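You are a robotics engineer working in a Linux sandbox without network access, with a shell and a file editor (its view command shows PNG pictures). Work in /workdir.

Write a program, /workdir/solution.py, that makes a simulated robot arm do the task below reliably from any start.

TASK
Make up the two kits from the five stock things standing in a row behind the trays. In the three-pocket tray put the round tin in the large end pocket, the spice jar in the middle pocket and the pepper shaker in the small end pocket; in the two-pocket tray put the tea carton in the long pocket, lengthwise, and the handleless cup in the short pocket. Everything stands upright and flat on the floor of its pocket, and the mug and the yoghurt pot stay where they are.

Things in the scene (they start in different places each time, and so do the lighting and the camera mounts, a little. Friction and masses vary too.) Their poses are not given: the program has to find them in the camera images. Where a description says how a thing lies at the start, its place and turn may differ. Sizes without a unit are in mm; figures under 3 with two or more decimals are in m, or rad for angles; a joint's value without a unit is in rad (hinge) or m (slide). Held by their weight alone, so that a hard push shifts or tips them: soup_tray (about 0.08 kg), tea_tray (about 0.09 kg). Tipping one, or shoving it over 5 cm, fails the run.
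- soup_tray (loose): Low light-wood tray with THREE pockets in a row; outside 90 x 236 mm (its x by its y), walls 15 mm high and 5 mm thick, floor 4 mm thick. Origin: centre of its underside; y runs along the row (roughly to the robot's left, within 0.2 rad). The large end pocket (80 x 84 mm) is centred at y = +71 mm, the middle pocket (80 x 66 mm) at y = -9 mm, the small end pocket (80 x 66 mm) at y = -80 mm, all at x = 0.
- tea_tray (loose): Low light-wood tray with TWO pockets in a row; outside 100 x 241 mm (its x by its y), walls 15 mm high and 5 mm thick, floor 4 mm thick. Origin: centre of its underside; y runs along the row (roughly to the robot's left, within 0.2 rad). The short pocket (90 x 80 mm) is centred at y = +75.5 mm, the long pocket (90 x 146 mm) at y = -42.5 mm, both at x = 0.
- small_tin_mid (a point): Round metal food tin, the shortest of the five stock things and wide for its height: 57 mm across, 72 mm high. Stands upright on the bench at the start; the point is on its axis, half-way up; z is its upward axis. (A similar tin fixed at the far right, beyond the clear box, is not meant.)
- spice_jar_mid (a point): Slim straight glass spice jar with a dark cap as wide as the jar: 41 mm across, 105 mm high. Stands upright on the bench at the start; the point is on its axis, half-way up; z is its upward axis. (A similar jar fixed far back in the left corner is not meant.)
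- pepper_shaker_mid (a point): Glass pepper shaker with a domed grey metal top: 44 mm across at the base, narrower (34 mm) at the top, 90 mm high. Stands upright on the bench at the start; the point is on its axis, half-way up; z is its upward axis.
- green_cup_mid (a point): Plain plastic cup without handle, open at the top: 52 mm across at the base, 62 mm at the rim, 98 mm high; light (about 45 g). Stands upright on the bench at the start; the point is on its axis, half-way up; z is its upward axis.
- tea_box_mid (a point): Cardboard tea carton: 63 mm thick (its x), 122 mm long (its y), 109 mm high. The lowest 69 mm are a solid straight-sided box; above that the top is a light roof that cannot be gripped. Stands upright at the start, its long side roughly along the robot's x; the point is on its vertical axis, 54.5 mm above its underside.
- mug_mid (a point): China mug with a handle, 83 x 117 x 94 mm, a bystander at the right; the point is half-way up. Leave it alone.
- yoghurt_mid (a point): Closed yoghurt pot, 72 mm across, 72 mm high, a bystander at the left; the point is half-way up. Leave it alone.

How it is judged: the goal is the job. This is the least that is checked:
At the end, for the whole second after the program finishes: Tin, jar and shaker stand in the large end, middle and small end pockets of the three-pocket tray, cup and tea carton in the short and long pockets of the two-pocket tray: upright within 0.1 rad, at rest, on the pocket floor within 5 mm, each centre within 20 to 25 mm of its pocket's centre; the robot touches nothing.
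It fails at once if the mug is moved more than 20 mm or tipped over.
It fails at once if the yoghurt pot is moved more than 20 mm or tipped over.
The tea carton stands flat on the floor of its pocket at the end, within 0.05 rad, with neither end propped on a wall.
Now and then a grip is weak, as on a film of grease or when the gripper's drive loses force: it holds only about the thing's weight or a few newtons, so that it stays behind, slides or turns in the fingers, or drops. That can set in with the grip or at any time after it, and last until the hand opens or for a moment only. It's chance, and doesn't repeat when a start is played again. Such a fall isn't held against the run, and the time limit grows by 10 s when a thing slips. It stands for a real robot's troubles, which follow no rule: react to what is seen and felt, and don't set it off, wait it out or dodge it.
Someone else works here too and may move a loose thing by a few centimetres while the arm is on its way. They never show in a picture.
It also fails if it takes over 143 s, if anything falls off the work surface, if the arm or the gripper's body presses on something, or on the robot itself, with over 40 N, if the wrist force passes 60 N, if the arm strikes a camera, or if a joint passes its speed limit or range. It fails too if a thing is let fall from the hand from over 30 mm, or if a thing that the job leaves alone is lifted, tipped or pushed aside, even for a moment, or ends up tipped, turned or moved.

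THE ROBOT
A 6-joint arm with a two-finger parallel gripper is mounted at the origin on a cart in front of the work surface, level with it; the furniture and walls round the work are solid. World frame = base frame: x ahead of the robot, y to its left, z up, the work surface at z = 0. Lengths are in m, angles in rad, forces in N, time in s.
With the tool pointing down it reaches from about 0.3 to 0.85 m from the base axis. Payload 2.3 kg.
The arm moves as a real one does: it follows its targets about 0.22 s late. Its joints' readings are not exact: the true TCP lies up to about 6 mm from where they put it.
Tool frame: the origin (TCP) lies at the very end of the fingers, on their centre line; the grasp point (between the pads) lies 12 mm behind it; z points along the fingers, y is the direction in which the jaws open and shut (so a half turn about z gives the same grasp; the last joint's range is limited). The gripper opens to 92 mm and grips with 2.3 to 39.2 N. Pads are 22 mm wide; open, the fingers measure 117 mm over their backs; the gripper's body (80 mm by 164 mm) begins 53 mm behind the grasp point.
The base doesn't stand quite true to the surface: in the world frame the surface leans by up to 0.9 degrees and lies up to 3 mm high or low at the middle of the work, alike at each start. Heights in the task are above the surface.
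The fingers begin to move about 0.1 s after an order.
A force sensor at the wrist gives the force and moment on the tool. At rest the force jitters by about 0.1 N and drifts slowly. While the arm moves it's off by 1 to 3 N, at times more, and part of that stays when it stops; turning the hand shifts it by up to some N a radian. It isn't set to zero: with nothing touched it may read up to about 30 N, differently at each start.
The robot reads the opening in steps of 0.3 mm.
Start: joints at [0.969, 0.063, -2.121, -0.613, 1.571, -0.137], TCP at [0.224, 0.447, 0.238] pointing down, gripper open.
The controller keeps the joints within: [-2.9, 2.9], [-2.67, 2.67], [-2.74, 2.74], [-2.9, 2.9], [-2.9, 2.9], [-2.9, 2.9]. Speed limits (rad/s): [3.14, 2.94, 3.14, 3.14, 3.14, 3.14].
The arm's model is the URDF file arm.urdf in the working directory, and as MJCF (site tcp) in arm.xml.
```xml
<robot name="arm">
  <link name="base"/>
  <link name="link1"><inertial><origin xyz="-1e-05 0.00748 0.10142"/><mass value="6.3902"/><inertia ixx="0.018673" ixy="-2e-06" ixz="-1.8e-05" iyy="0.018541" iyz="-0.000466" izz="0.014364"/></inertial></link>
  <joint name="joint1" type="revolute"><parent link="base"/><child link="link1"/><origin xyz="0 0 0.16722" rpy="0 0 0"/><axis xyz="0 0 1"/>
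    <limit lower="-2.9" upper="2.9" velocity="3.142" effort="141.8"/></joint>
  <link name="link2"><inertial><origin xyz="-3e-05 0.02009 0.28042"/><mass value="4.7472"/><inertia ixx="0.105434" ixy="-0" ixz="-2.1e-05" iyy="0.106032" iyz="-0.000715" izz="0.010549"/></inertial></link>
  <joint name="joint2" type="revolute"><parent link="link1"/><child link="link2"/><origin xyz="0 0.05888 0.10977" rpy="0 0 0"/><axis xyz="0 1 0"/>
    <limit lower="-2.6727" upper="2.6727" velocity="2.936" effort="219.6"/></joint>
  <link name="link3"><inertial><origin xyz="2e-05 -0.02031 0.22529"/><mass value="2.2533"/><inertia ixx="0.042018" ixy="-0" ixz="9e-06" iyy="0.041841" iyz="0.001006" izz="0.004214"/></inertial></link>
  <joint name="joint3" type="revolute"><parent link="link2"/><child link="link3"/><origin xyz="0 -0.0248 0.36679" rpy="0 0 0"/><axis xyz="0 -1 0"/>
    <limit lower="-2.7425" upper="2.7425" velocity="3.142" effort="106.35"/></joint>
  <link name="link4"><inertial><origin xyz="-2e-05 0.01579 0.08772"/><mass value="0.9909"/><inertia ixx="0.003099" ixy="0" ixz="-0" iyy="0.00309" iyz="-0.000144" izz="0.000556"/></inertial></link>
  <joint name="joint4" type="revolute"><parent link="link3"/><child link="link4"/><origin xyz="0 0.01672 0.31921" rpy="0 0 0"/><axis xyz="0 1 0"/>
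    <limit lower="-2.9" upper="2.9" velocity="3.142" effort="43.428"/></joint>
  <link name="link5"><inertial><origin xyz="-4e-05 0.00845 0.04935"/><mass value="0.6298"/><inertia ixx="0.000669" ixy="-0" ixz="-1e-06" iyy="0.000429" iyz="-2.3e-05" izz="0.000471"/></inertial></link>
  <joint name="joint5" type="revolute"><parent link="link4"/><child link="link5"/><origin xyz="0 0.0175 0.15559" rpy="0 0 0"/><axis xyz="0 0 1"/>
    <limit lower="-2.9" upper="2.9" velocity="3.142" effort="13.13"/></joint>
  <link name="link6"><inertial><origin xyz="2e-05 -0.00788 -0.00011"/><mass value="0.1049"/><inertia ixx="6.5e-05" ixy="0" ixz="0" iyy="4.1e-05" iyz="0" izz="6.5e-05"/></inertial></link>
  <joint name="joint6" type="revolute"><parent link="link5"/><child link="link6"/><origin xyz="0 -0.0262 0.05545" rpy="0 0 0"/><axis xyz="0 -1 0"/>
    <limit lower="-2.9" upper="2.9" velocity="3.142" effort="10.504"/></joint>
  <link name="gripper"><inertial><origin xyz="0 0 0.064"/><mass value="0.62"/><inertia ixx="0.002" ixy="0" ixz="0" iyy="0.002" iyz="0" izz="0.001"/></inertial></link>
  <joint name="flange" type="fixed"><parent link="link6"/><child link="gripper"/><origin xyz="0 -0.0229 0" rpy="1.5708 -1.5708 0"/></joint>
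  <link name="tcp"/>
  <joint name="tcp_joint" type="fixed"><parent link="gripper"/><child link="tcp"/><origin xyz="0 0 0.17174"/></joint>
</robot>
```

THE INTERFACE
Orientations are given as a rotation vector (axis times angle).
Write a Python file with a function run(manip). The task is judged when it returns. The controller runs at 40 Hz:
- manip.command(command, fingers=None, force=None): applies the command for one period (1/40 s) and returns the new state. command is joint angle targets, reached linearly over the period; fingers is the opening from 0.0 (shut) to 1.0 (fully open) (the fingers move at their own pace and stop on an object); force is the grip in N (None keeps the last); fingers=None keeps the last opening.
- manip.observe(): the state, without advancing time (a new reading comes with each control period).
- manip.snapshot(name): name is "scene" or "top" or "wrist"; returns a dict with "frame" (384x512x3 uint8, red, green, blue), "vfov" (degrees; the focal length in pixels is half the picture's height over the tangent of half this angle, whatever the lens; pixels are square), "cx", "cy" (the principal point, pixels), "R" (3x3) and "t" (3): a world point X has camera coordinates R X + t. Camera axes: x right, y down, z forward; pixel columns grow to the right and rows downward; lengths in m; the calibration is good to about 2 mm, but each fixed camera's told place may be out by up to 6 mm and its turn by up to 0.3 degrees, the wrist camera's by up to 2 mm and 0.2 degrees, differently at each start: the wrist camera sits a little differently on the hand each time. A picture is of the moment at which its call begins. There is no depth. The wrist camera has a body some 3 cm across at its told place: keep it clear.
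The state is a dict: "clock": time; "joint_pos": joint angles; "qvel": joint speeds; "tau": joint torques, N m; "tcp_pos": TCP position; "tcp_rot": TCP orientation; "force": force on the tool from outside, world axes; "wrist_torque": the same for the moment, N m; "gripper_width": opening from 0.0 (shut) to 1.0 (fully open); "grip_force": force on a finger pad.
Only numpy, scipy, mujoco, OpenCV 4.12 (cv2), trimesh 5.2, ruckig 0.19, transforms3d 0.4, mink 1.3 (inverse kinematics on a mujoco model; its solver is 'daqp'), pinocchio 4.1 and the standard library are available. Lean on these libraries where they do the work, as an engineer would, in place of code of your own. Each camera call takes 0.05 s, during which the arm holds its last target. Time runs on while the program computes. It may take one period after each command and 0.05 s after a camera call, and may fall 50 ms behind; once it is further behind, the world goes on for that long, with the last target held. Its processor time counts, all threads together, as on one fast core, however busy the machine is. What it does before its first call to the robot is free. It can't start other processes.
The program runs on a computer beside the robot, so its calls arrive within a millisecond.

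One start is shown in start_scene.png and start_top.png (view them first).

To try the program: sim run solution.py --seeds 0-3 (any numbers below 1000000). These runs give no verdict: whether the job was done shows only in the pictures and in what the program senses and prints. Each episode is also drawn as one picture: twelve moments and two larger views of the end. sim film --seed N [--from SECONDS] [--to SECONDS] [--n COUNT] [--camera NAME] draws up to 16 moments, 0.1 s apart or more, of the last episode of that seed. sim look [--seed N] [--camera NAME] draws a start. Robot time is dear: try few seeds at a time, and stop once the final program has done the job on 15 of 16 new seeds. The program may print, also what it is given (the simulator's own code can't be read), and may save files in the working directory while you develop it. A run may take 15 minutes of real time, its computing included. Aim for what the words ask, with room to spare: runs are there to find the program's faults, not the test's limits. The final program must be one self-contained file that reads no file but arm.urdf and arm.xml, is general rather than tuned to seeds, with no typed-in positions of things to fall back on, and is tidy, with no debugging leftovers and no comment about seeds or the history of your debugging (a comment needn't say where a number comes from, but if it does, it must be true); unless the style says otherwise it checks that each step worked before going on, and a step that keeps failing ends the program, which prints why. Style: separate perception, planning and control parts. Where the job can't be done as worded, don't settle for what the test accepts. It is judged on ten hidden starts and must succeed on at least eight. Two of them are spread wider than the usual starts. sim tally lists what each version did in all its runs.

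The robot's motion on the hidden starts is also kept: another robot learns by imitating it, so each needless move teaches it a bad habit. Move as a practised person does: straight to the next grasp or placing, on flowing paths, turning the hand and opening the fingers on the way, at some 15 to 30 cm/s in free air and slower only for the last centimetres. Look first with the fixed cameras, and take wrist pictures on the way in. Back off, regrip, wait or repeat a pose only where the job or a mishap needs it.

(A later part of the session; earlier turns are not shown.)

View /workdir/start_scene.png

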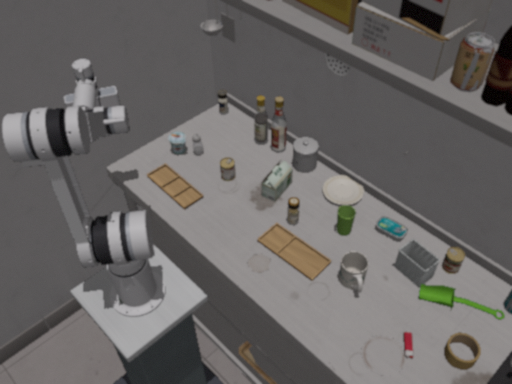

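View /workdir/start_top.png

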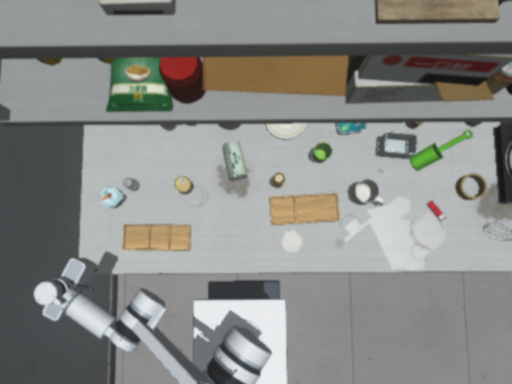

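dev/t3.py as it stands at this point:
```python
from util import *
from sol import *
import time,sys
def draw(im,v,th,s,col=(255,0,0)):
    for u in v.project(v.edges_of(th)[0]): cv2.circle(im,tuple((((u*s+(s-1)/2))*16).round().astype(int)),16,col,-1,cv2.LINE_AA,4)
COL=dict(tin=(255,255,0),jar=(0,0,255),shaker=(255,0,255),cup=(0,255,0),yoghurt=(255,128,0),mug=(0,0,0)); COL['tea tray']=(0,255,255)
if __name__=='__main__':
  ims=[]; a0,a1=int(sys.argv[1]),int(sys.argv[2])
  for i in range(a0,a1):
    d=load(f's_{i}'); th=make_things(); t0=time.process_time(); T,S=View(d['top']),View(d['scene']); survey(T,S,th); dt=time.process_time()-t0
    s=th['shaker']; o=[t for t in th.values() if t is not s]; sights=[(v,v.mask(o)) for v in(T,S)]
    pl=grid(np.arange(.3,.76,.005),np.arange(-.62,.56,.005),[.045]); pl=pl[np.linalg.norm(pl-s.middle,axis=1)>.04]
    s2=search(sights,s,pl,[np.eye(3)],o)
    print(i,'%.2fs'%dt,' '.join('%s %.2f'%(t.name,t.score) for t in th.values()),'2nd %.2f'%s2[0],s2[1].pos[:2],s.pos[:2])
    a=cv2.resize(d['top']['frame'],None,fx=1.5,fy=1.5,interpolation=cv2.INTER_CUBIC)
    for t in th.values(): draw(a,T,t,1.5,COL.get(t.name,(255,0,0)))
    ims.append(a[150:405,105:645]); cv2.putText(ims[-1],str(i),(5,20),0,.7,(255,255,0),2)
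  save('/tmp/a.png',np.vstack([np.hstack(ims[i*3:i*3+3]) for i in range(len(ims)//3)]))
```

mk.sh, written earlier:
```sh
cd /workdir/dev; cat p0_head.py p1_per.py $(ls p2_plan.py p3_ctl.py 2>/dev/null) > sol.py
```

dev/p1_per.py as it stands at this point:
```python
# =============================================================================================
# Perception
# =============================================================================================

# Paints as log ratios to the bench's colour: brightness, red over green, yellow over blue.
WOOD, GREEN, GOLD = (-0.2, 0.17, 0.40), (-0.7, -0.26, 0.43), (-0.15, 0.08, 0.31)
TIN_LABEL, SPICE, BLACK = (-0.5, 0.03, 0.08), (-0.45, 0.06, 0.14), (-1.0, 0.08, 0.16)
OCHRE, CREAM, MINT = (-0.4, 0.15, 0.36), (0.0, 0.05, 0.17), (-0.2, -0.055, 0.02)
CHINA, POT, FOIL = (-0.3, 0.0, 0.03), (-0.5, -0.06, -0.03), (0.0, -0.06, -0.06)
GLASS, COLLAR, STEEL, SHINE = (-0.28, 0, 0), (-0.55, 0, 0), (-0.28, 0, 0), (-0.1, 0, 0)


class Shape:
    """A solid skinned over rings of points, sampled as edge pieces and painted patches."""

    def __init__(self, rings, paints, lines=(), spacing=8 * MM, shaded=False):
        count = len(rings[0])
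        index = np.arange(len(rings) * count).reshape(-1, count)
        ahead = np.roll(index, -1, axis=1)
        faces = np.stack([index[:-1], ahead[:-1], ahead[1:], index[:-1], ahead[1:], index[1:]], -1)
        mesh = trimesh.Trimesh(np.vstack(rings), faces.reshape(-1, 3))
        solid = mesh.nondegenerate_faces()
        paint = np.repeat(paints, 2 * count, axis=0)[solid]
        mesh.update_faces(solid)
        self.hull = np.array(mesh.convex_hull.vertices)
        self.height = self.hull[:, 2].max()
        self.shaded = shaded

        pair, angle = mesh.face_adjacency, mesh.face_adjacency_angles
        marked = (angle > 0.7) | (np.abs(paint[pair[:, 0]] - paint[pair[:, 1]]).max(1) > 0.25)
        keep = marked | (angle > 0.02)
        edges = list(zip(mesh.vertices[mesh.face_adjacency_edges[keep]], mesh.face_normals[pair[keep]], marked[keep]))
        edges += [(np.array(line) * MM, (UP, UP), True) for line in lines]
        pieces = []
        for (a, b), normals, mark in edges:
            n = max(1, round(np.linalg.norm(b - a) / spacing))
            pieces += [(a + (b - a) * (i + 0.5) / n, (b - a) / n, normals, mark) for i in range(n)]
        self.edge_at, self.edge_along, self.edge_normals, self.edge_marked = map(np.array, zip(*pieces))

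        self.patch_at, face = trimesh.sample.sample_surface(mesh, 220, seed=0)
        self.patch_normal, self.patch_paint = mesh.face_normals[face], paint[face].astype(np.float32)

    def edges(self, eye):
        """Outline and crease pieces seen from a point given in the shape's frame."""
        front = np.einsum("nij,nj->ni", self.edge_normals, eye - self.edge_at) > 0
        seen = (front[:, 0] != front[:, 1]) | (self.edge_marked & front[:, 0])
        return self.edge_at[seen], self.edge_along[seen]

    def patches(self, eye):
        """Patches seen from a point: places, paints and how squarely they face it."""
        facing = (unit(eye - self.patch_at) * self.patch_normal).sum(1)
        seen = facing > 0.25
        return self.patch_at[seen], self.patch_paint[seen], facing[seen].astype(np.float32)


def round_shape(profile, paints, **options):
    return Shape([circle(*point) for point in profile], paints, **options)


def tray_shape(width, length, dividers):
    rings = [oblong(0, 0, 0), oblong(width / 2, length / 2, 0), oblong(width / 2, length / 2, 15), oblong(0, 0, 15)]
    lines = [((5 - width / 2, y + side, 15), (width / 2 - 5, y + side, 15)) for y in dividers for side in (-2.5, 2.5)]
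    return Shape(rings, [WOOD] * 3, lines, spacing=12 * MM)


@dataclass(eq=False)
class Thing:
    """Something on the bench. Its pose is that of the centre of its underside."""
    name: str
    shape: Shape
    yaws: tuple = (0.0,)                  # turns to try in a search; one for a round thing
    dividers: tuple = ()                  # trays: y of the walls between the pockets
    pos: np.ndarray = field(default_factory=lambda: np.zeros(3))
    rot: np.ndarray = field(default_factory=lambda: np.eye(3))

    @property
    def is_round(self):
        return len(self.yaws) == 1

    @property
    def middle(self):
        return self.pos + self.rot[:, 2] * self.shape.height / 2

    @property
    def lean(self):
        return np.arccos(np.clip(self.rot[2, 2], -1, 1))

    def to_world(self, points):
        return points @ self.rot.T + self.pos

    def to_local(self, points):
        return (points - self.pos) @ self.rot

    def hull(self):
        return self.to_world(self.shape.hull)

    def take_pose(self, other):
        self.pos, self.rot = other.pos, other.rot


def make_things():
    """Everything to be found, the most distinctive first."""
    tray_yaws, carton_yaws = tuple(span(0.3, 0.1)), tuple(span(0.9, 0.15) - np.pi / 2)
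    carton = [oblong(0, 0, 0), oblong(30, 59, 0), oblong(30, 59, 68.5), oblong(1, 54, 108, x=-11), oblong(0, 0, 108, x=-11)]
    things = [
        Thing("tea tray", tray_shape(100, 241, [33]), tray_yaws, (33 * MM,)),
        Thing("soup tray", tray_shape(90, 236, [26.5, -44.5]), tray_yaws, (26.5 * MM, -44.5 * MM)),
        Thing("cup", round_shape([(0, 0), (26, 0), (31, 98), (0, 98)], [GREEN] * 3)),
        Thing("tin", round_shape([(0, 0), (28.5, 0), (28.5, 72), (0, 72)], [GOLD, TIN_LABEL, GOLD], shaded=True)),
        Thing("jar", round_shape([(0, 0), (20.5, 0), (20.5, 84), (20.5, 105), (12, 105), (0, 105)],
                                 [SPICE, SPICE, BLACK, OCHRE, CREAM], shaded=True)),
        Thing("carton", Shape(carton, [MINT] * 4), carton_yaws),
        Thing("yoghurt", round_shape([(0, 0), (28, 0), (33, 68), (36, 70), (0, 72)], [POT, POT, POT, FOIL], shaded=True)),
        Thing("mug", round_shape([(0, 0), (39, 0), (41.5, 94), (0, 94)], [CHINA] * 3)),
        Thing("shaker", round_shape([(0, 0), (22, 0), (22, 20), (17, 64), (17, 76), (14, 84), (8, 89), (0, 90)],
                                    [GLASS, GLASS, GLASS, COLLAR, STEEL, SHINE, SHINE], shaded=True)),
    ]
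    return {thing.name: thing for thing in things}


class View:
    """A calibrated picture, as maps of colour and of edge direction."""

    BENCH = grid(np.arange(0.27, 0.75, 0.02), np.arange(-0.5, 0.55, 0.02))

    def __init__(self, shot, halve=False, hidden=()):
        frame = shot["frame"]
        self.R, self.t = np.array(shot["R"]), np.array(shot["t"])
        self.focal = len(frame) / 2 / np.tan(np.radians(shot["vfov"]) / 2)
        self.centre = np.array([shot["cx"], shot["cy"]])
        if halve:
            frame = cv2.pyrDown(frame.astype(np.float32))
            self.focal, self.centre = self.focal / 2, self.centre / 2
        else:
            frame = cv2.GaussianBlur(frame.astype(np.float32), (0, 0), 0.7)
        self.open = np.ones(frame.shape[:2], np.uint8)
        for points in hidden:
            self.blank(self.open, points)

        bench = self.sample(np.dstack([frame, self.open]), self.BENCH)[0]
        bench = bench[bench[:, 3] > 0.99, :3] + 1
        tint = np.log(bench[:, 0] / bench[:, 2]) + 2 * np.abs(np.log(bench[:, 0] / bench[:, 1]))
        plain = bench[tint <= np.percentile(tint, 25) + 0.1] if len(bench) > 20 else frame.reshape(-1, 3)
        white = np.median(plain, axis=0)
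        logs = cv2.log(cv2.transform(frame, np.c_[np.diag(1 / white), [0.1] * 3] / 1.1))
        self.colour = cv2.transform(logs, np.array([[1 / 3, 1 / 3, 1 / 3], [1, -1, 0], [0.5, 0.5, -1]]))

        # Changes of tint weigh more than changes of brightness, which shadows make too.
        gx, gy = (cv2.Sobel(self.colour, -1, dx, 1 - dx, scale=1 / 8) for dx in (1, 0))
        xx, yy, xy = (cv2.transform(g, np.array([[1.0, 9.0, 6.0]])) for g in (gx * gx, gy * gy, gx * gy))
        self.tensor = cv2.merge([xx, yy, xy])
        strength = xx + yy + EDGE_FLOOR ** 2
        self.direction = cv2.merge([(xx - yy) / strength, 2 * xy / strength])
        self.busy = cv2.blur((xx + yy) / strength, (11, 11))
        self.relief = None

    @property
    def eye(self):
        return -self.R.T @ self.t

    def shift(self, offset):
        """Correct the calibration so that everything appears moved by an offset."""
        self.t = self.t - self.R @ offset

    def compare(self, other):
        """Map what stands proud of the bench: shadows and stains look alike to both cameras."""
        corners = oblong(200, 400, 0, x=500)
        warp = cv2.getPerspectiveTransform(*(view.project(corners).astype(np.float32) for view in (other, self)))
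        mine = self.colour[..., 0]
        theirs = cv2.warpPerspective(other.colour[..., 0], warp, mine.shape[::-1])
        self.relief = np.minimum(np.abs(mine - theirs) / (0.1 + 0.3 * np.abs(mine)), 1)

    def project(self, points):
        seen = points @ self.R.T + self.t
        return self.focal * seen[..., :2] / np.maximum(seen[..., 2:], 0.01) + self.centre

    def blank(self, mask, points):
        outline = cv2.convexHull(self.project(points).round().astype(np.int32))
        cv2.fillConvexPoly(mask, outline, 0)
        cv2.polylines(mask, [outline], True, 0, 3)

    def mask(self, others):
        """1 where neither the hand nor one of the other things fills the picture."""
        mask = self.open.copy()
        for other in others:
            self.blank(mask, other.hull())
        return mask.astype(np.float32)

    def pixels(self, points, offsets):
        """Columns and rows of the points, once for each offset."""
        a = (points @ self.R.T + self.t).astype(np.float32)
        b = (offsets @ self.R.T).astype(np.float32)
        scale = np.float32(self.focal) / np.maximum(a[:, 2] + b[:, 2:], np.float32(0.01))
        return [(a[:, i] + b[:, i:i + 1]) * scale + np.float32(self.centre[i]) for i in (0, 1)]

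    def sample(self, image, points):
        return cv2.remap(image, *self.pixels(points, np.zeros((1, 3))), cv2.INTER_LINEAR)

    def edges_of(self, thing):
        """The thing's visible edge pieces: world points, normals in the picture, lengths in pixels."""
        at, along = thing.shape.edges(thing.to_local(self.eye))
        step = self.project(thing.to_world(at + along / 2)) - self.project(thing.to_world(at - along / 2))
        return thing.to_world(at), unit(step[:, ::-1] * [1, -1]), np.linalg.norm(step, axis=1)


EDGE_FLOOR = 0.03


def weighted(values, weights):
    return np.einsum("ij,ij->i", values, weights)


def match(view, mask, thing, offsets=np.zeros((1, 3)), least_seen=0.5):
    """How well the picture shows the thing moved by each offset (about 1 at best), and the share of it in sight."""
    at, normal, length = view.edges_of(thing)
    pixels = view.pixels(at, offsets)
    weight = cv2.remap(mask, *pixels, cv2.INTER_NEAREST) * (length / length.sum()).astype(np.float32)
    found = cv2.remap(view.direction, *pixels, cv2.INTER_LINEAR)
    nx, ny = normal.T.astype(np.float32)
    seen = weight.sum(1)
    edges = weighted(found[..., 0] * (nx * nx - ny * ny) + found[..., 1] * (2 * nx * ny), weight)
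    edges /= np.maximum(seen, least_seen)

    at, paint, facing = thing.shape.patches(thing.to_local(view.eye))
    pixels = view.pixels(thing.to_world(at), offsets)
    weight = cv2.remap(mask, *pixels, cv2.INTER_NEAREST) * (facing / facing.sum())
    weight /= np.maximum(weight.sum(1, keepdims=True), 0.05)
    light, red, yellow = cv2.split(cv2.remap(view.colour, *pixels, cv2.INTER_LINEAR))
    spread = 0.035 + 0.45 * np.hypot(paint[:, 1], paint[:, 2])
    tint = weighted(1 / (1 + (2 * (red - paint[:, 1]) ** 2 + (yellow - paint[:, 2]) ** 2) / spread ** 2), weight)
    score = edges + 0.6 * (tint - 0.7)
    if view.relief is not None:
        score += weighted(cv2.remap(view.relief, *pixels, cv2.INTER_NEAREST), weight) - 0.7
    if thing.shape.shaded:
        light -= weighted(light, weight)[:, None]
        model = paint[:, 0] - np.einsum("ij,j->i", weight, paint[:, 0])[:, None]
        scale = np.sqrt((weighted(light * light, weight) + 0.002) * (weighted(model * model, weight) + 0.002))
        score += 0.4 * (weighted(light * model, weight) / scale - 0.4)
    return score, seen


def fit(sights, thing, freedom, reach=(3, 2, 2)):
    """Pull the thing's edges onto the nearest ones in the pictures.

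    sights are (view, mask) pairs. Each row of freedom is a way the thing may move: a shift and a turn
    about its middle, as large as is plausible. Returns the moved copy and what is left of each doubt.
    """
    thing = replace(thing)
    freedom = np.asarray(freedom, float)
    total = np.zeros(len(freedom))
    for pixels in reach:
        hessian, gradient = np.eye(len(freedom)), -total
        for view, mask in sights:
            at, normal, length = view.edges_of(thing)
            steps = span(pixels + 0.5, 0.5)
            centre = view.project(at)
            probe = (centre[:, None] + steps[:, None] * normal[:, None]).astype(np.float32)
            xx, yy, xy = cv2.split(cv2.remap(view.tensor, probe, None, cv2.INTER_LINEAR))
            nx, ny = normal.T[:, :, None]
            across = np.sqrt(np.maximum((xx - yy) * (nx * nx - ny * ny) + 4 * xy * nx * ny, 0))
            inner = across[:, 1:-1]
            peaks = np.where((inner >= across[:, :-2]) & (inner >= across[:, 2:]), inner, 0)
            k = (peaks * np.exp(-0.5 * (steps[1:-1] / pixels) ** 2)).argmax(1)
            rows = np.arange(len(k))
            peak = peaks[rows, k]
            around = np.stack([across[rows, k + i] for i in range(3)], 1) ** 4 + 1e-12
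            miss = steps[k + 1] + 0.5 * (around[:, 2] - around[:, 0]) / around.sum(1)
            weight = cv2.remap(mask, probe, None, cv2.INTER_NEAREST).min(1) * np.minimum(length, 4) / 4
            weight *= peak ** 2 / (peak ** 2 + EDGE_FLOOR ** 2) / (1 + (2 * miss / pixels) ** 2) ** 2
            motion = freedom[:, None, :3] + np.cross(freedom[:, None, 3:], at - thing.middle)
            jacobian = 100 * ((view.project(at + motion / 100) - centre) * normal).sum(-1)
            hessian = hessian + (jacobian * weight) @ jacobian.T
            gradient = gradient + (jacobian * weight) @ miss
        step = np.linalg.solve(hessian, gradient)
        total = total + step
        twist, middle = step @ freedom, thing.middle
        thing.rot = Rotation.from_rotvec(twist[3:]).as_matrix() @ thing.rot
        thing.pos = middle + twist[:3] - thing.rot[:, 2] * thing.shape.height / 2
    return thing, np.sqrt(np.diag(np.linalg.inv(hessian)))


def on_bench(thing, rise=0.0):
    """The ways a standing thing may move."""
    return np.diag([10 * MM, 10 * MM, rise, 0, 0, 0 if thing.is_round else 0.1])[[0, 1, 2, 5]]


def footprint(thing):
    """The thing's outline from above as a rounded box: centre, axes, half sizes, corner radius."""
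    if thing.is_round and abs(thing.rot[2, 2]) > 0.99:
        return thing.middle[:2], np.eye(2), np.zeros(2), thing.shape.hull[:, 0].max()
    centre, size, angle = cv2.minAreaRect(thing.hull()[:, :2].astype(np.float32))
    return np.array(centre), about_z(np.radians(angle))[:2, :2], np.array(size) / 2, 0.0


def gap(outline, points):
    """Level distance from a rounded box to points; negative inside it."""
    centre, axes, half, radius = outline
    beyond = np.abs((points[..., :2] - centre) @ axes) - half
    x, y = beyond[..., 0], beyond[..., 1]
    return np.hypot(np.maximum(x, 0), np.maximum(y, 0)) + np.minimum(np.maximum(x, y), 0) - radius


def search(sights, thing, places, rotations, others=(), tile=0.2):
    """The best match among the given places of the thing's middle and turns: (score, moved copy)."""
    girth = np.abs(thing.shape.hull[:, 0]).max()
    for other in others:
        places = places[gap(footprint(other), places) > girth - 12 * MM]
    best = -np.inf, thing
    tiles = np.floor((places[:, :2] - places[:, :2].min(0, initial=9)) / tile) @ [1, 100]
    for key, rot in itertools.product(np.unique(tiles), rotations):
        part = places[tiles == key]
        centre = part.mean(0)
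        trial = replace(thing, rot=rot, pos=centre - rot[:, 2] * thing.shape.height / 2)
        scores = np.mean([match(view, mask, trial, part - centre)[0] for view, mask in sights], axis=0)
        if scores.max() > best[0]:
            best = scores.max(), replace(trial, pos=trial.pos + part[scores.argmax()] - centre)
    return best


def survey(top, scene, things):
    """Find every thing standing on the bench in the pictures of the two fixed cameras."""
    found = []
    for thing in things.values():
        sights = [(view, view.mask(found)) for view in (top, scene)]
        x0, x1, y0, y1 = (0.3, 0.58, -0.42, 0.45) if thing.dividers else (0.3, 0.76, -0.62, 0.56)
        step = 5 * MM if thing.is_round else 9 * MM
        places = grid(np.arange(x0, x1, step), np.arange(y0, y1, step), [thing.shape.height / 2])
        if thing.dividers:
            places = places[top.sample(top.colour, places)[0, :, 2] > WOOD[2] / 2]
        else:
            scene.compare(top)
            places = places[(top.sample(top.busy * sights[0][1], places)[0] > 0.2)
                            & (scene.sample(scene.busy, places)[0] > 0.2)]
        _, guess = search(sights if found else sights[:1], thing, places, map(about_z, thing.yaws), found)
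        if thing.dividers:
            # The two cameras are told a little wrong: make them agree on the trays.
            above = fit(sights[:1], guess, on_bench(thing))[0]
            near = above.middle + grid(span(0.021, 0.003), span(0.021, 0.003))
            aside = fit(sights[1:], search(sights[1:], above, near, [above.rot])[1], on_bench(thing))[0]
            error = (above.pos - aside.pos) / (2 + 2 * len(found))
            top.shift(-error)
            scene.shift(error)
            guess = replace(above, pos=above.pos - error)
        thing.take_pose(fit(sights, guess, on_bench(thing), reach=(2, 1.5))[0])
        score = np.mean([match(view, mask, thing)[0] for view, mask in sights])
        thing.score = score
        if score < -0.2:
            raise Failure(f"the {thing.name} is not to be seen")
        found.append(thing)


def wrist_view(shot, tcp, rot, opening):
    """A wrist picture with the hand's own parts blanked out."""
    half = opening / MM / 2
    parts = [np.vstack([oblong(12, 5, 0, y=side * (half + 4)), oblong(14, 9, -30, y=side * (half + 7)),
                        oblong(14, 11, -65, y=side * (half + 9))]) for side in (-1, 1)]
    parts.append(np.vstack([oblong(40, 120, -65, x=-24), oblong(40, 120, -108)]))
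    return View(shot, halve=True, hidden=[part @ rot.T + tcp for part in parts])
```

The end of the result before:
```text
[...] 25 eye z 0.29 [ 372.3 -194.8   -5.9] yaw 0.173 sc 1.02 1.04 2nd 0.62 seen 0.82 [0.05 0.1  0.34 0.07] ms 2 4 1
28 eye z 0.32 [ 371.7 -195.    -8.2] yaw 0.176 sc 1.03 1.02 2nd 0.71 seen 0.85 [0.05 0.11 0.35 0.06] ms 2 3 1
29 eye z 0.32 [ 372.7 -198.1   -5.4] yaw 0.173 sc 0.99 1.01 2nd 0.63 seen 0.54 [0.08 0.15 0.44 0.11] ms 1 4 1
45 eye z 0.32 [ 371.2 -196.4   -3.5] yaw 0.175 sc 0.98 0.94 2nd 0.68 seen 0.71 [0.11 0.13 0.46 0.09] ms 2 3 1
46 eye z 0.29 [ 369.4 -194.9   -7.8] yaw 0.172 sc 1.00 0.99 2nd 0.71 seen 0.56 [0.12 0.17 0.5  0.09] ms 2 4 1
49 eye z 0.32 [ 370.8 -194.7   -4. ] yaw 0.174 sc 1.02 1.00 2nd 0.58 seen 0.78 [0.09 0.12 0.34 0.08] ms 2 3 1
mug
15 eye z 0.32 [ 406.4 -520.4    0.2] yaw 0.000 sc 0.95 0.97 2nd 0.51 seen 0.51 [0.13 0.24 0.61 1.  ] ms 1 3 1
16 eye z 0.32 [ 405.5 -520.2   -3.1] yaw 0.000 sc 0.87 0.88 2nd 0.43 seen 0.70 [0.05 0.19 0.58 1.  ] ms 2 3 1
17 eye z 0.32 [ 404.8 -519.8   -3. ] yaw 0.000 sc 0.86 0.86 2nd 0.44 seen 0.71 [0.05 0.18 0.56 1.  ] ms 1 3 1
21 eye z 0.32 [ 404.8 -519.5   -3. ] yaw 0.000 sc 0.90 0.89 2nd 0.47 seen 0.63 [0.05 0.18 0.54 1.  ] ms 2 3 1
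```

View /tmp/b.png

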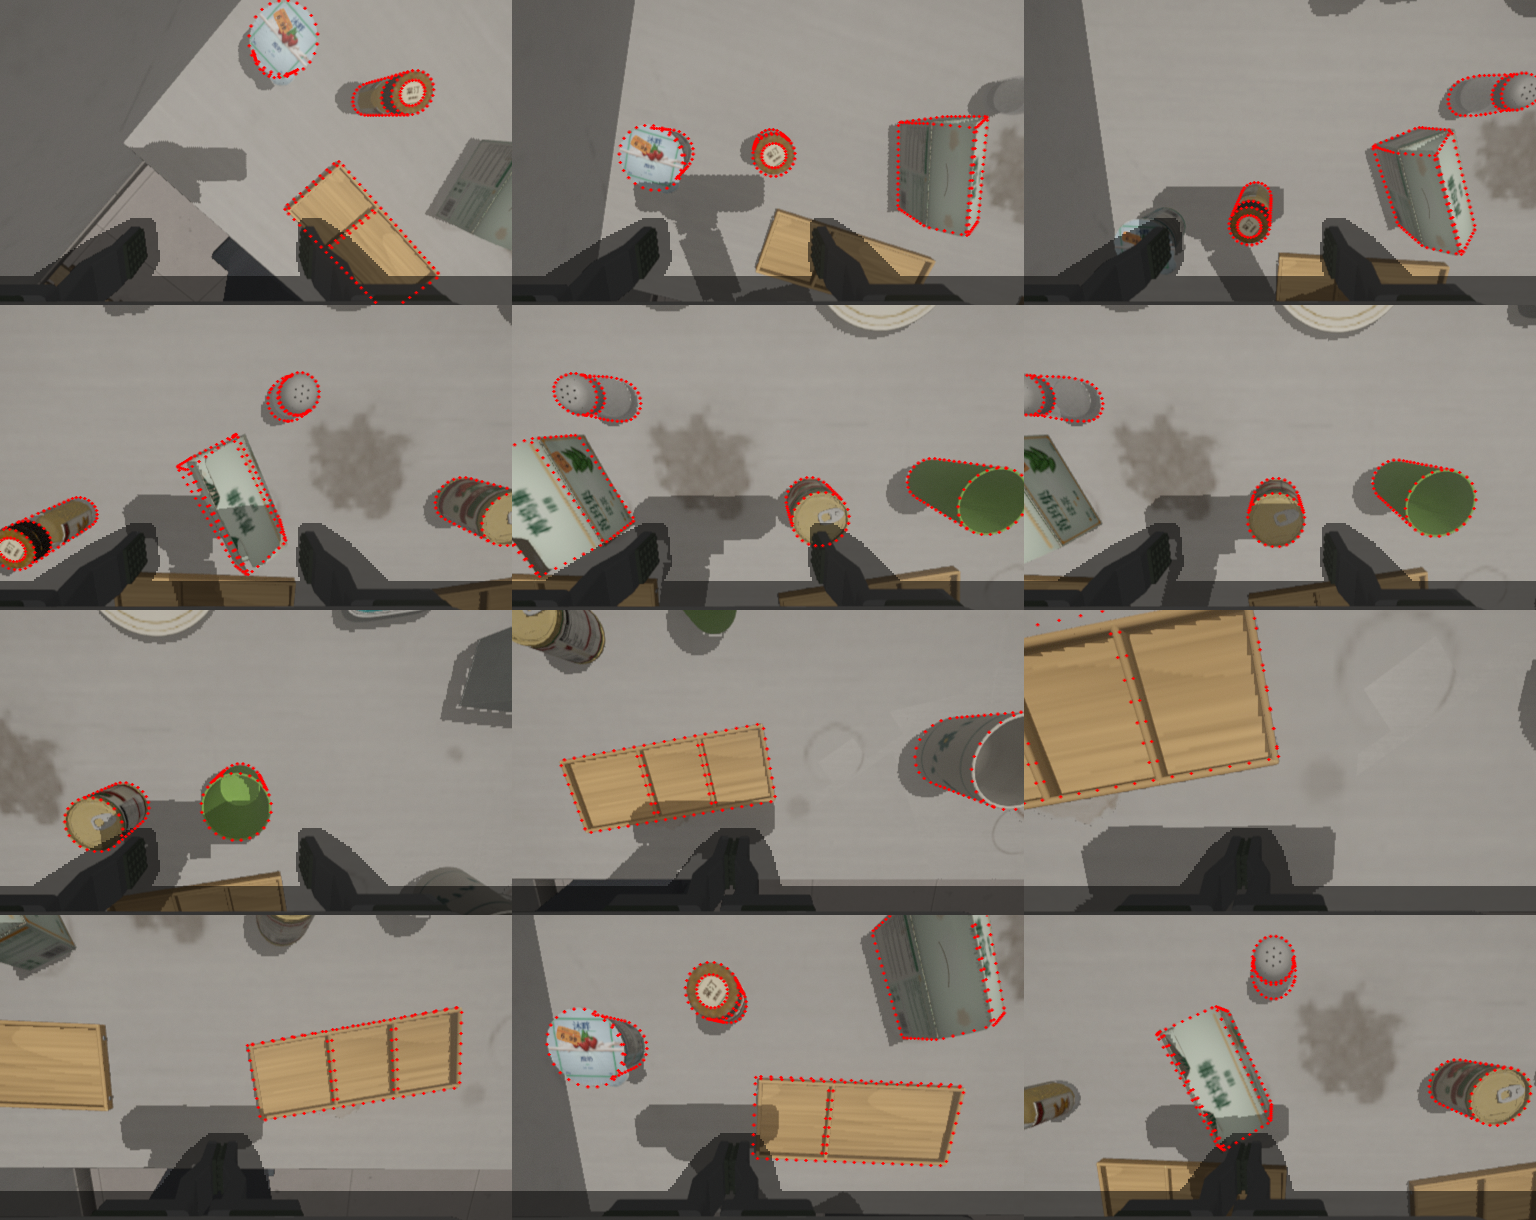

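```bash
cd /workdir/dev; python - <<'E'
s=open('p1_per.py').read()
s=s.replace("""        xx, yy, xy = (cv2.transform(g, np.array([[1.0, 9.0, 6.0]])) for g in (gx * gx, gy * gy, gx * gy))
        self.tensor = cv2.merge([xx, yy, xy])
""","""        products = gx * gx, gy * gy, gx * gy
        self.tensor, self.tint_tensor = (cv2.merge([cv2.transform(p, np.array([[light, 9.0, 6.0]])) for p in products])
                                         for light in (1.0, 0.0))
        xx, yy, xy = cv2.split(self.tensor)
""")
s=s.replace("cv2.remap(view.tensor, probe,","cv2.remap(view.tint_tensor if thing.dividers else view.tensor, probe,")
open('p1_per.py','w').write(s)
E
sh mk.sh; export OPENBLAS_NUM_THREADS=1
cat > t5.py <<'E'
from t3 import *
d=load('p_1'); th=make_things(); survey(View(d['shots'][0][1]),View(d['shots'][1][1]),th)
S=[s for s in d['shots'] if s[0]=='wrist']
for k1 in [0.02,0,-.01,-.02,-.03,-.04,-.06]:
  out={}
  for k,(n,shot,st) in enumerate(S):
    shot=dict(shot); f=K(shot); M=np.array([[f,0,shot['cx']],[0,f,shot['cy']],[0,0,1]]); shot['frame']=cv2.undistort(shot['frame'],M,np.array([k1,0,0,0]))
    v=wrist_view(shot,st['tcp_pos'],Rotation.from_rotvec(st['tcp_rot']).as_matrix(),st['gripper_width']*.092)
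    for t in th.values():
        m=v.mask([o for o in th.values() if o is not t and not o.dividers and np.linalg.norm(o.middle-v.eye)<np.linalg.norm(t.middle-v.eye)+.02*bool(t.dividers)])
        if match(v,m,t)[1][0]<.7: continue
        sc,g=search([(v,m)],t,t.middle+grid(span(.018,.003),span(.018,.003),[-.004]),[t.rot])
        f,dv=fit([(v,m)],g,on_bench(t,.01),(3,2,2,2))
        out.setdefault(t.name,[]).append(f.pos*1000)
  print(k1); 
  for n in out: print('   ',n,np.mean(out[n],0).round(1),np.std(out[n],0).round(2))
E
python t5.py
```

```text
0.02
    yoghurt [466.  485.3 -13.2] [0.5  2.38 0.84]
    jar [509.6 362.3 -16.7] [2.78 3.56 1.09]
    carton [541.2 159.7  -6.5] [0.92 2.07 2.64]
    shaker [643.9 106.7  -5.2] [0.83 2.45 5.03]
    tin [ 526.6 -109.8   -9.3] [0.86 2.23 1.76]
    cup [ 552.3 -253.7  -10.3] [1.05 2.58 2.57]
    soup tray [ 371.4 -194.8  -10.8] [1.82 1.32 0.89]
    tea tray [373.4 210.5 -10.6] [0.7  1.43 1.06]
0
    yoghurt [467.1 485.9 -11.4] [0.83 1.97 1.04]
    jar [509.8 362.5 -15.9] [2.9  3.7  1.33]
    carton [541.5 160.2  -5.3] [0.89 1.94 1.77]
    shaker [644.6 105.4  -3.6] [0.77 2.37 4.42]
    tin [ 527.1 -109.6   -6.9] [0.59 2.05 0.9 ]
    cup [ 552.7 -253.7   -8.5] [0.78 2.55 1.09]
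    soup tray [ 372.4 -195.1   -7.1] [1.24 1.5  1.07]
    tea tray [374.  210.4  -8.3] [0.61 1.77 1.07]
-0.01
    yoghurt [467.5 486.  -10. ] [0.83 1.84 1.13]
    jar [509.9 362.6 -15.4] [2.93 3.68 1.74]
    carton [541.6 160.4  -4.4] [1.2  1.96 1.5 ]
    shaker [644.9 105.4  -2.4] [0.85 2.31 4.13]
    tin [ 527.4 -109.6   -5.8] [0.54 2.05 1.17]
    cup [ 552.9 -253.4   -7.4] [0.6  2.33 0.43]
    soup tray [ 372.7 -195.2   -5.9] [1.06 1.71 1.95]
    tea tray [374.3 210.1  -7.2] [0.6  1.44 1.28]
-0.02
    yoghurt [468.1 486.1  -8.3] [1.1  1.22 0.79]
    jar [509.8 362.9 -15. ] [3.   4.   1.88]
    carton [541.6 160.7  -3.8] [1.73 1.78 1.97]
    shaker [645.7 105.3  -2.1] [1.54 2.99 5.22]
    tin [ 527.8 -109.6   -4.5] [0.65 1.95 1.81]
    cup [ 553.1 -253.2   -6.6] [0.43 2.07 1.04]
    soup tray [ 373.1 -195.1   -4.2] [0.95 1.65 2.05]
    tea tray [374.5 209.8  -6. ] [0.52 1.16 1.34]
-0.03
    yoghurt [468.6 486.   -6.6] [1.31 0.56 1.6 ]
    jar [510.1 362.8 -14.1] [2.98 3.68 2.81]
    carton [541.6 161.2  -3.3] [2.26 1.92 2.81]
    shaker [646.1 104.9  -1.6] [1.53 3.43 4.96]
    tin [ 528.1 -109.7   -3.4] [0.74 1.95 2.34]
    cup [ 553.3 -253.3   -5.9] [0.41 2.14 1.78]
    soup tray [ 372.6 -194.6   -4.9] [1.63 1.33 2.25]
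    tea tray [374.8 210.   -5. ] [0.38 1.61 1.16]
-0.04
    yoghurt [468.7 486.9  -5.6] [1.13 1.65 1.83]
    jar [510.  363.2 -13.7] [2.92 4.16 3.17]
    carton [541.4 161.2  -2.6] [2.35 2.04 3.79]
    shaker [646.9 104.1  -1.3] [1.62 3.7  4.69]
    tin [ 528.4 -109.7   -2.3] [0.87 1.91 2.97]
    cup [ 553.6 -253.2   -5.3] [0.47 2.18 2.32]
    soup tray [ 373.  -194.9   -4. ] [1.48 1.6  2.67]
    tea tray [375.2 209.7  -3.6] [0.5  1.04 1.53]
-0.06
    yoghurt [469.8 487.1  -6. ] [1.98 1.51 0.78]
    jar [509.8 363.8 -12.7] [2.95 5.02 4.43]
    carton [541.7 160.5  -2.2] [2.39 4.82 4.82]
    shaker [647.7 104.   -1. ] [2.   4.35 5.41]
    tin [ 528.6 -109.9   -2.4] [0.92 2.38 3.51]
    cup [ 553.9 -253.3   -3.7] [0.67 2.49 3.64]
    soup tray [ 373.5 -195.3   -3.7] [1.96 1.32 2.22]
    tea tray [375.6 210.1  -2. ] [0.25 1.9  1.6 ]
```

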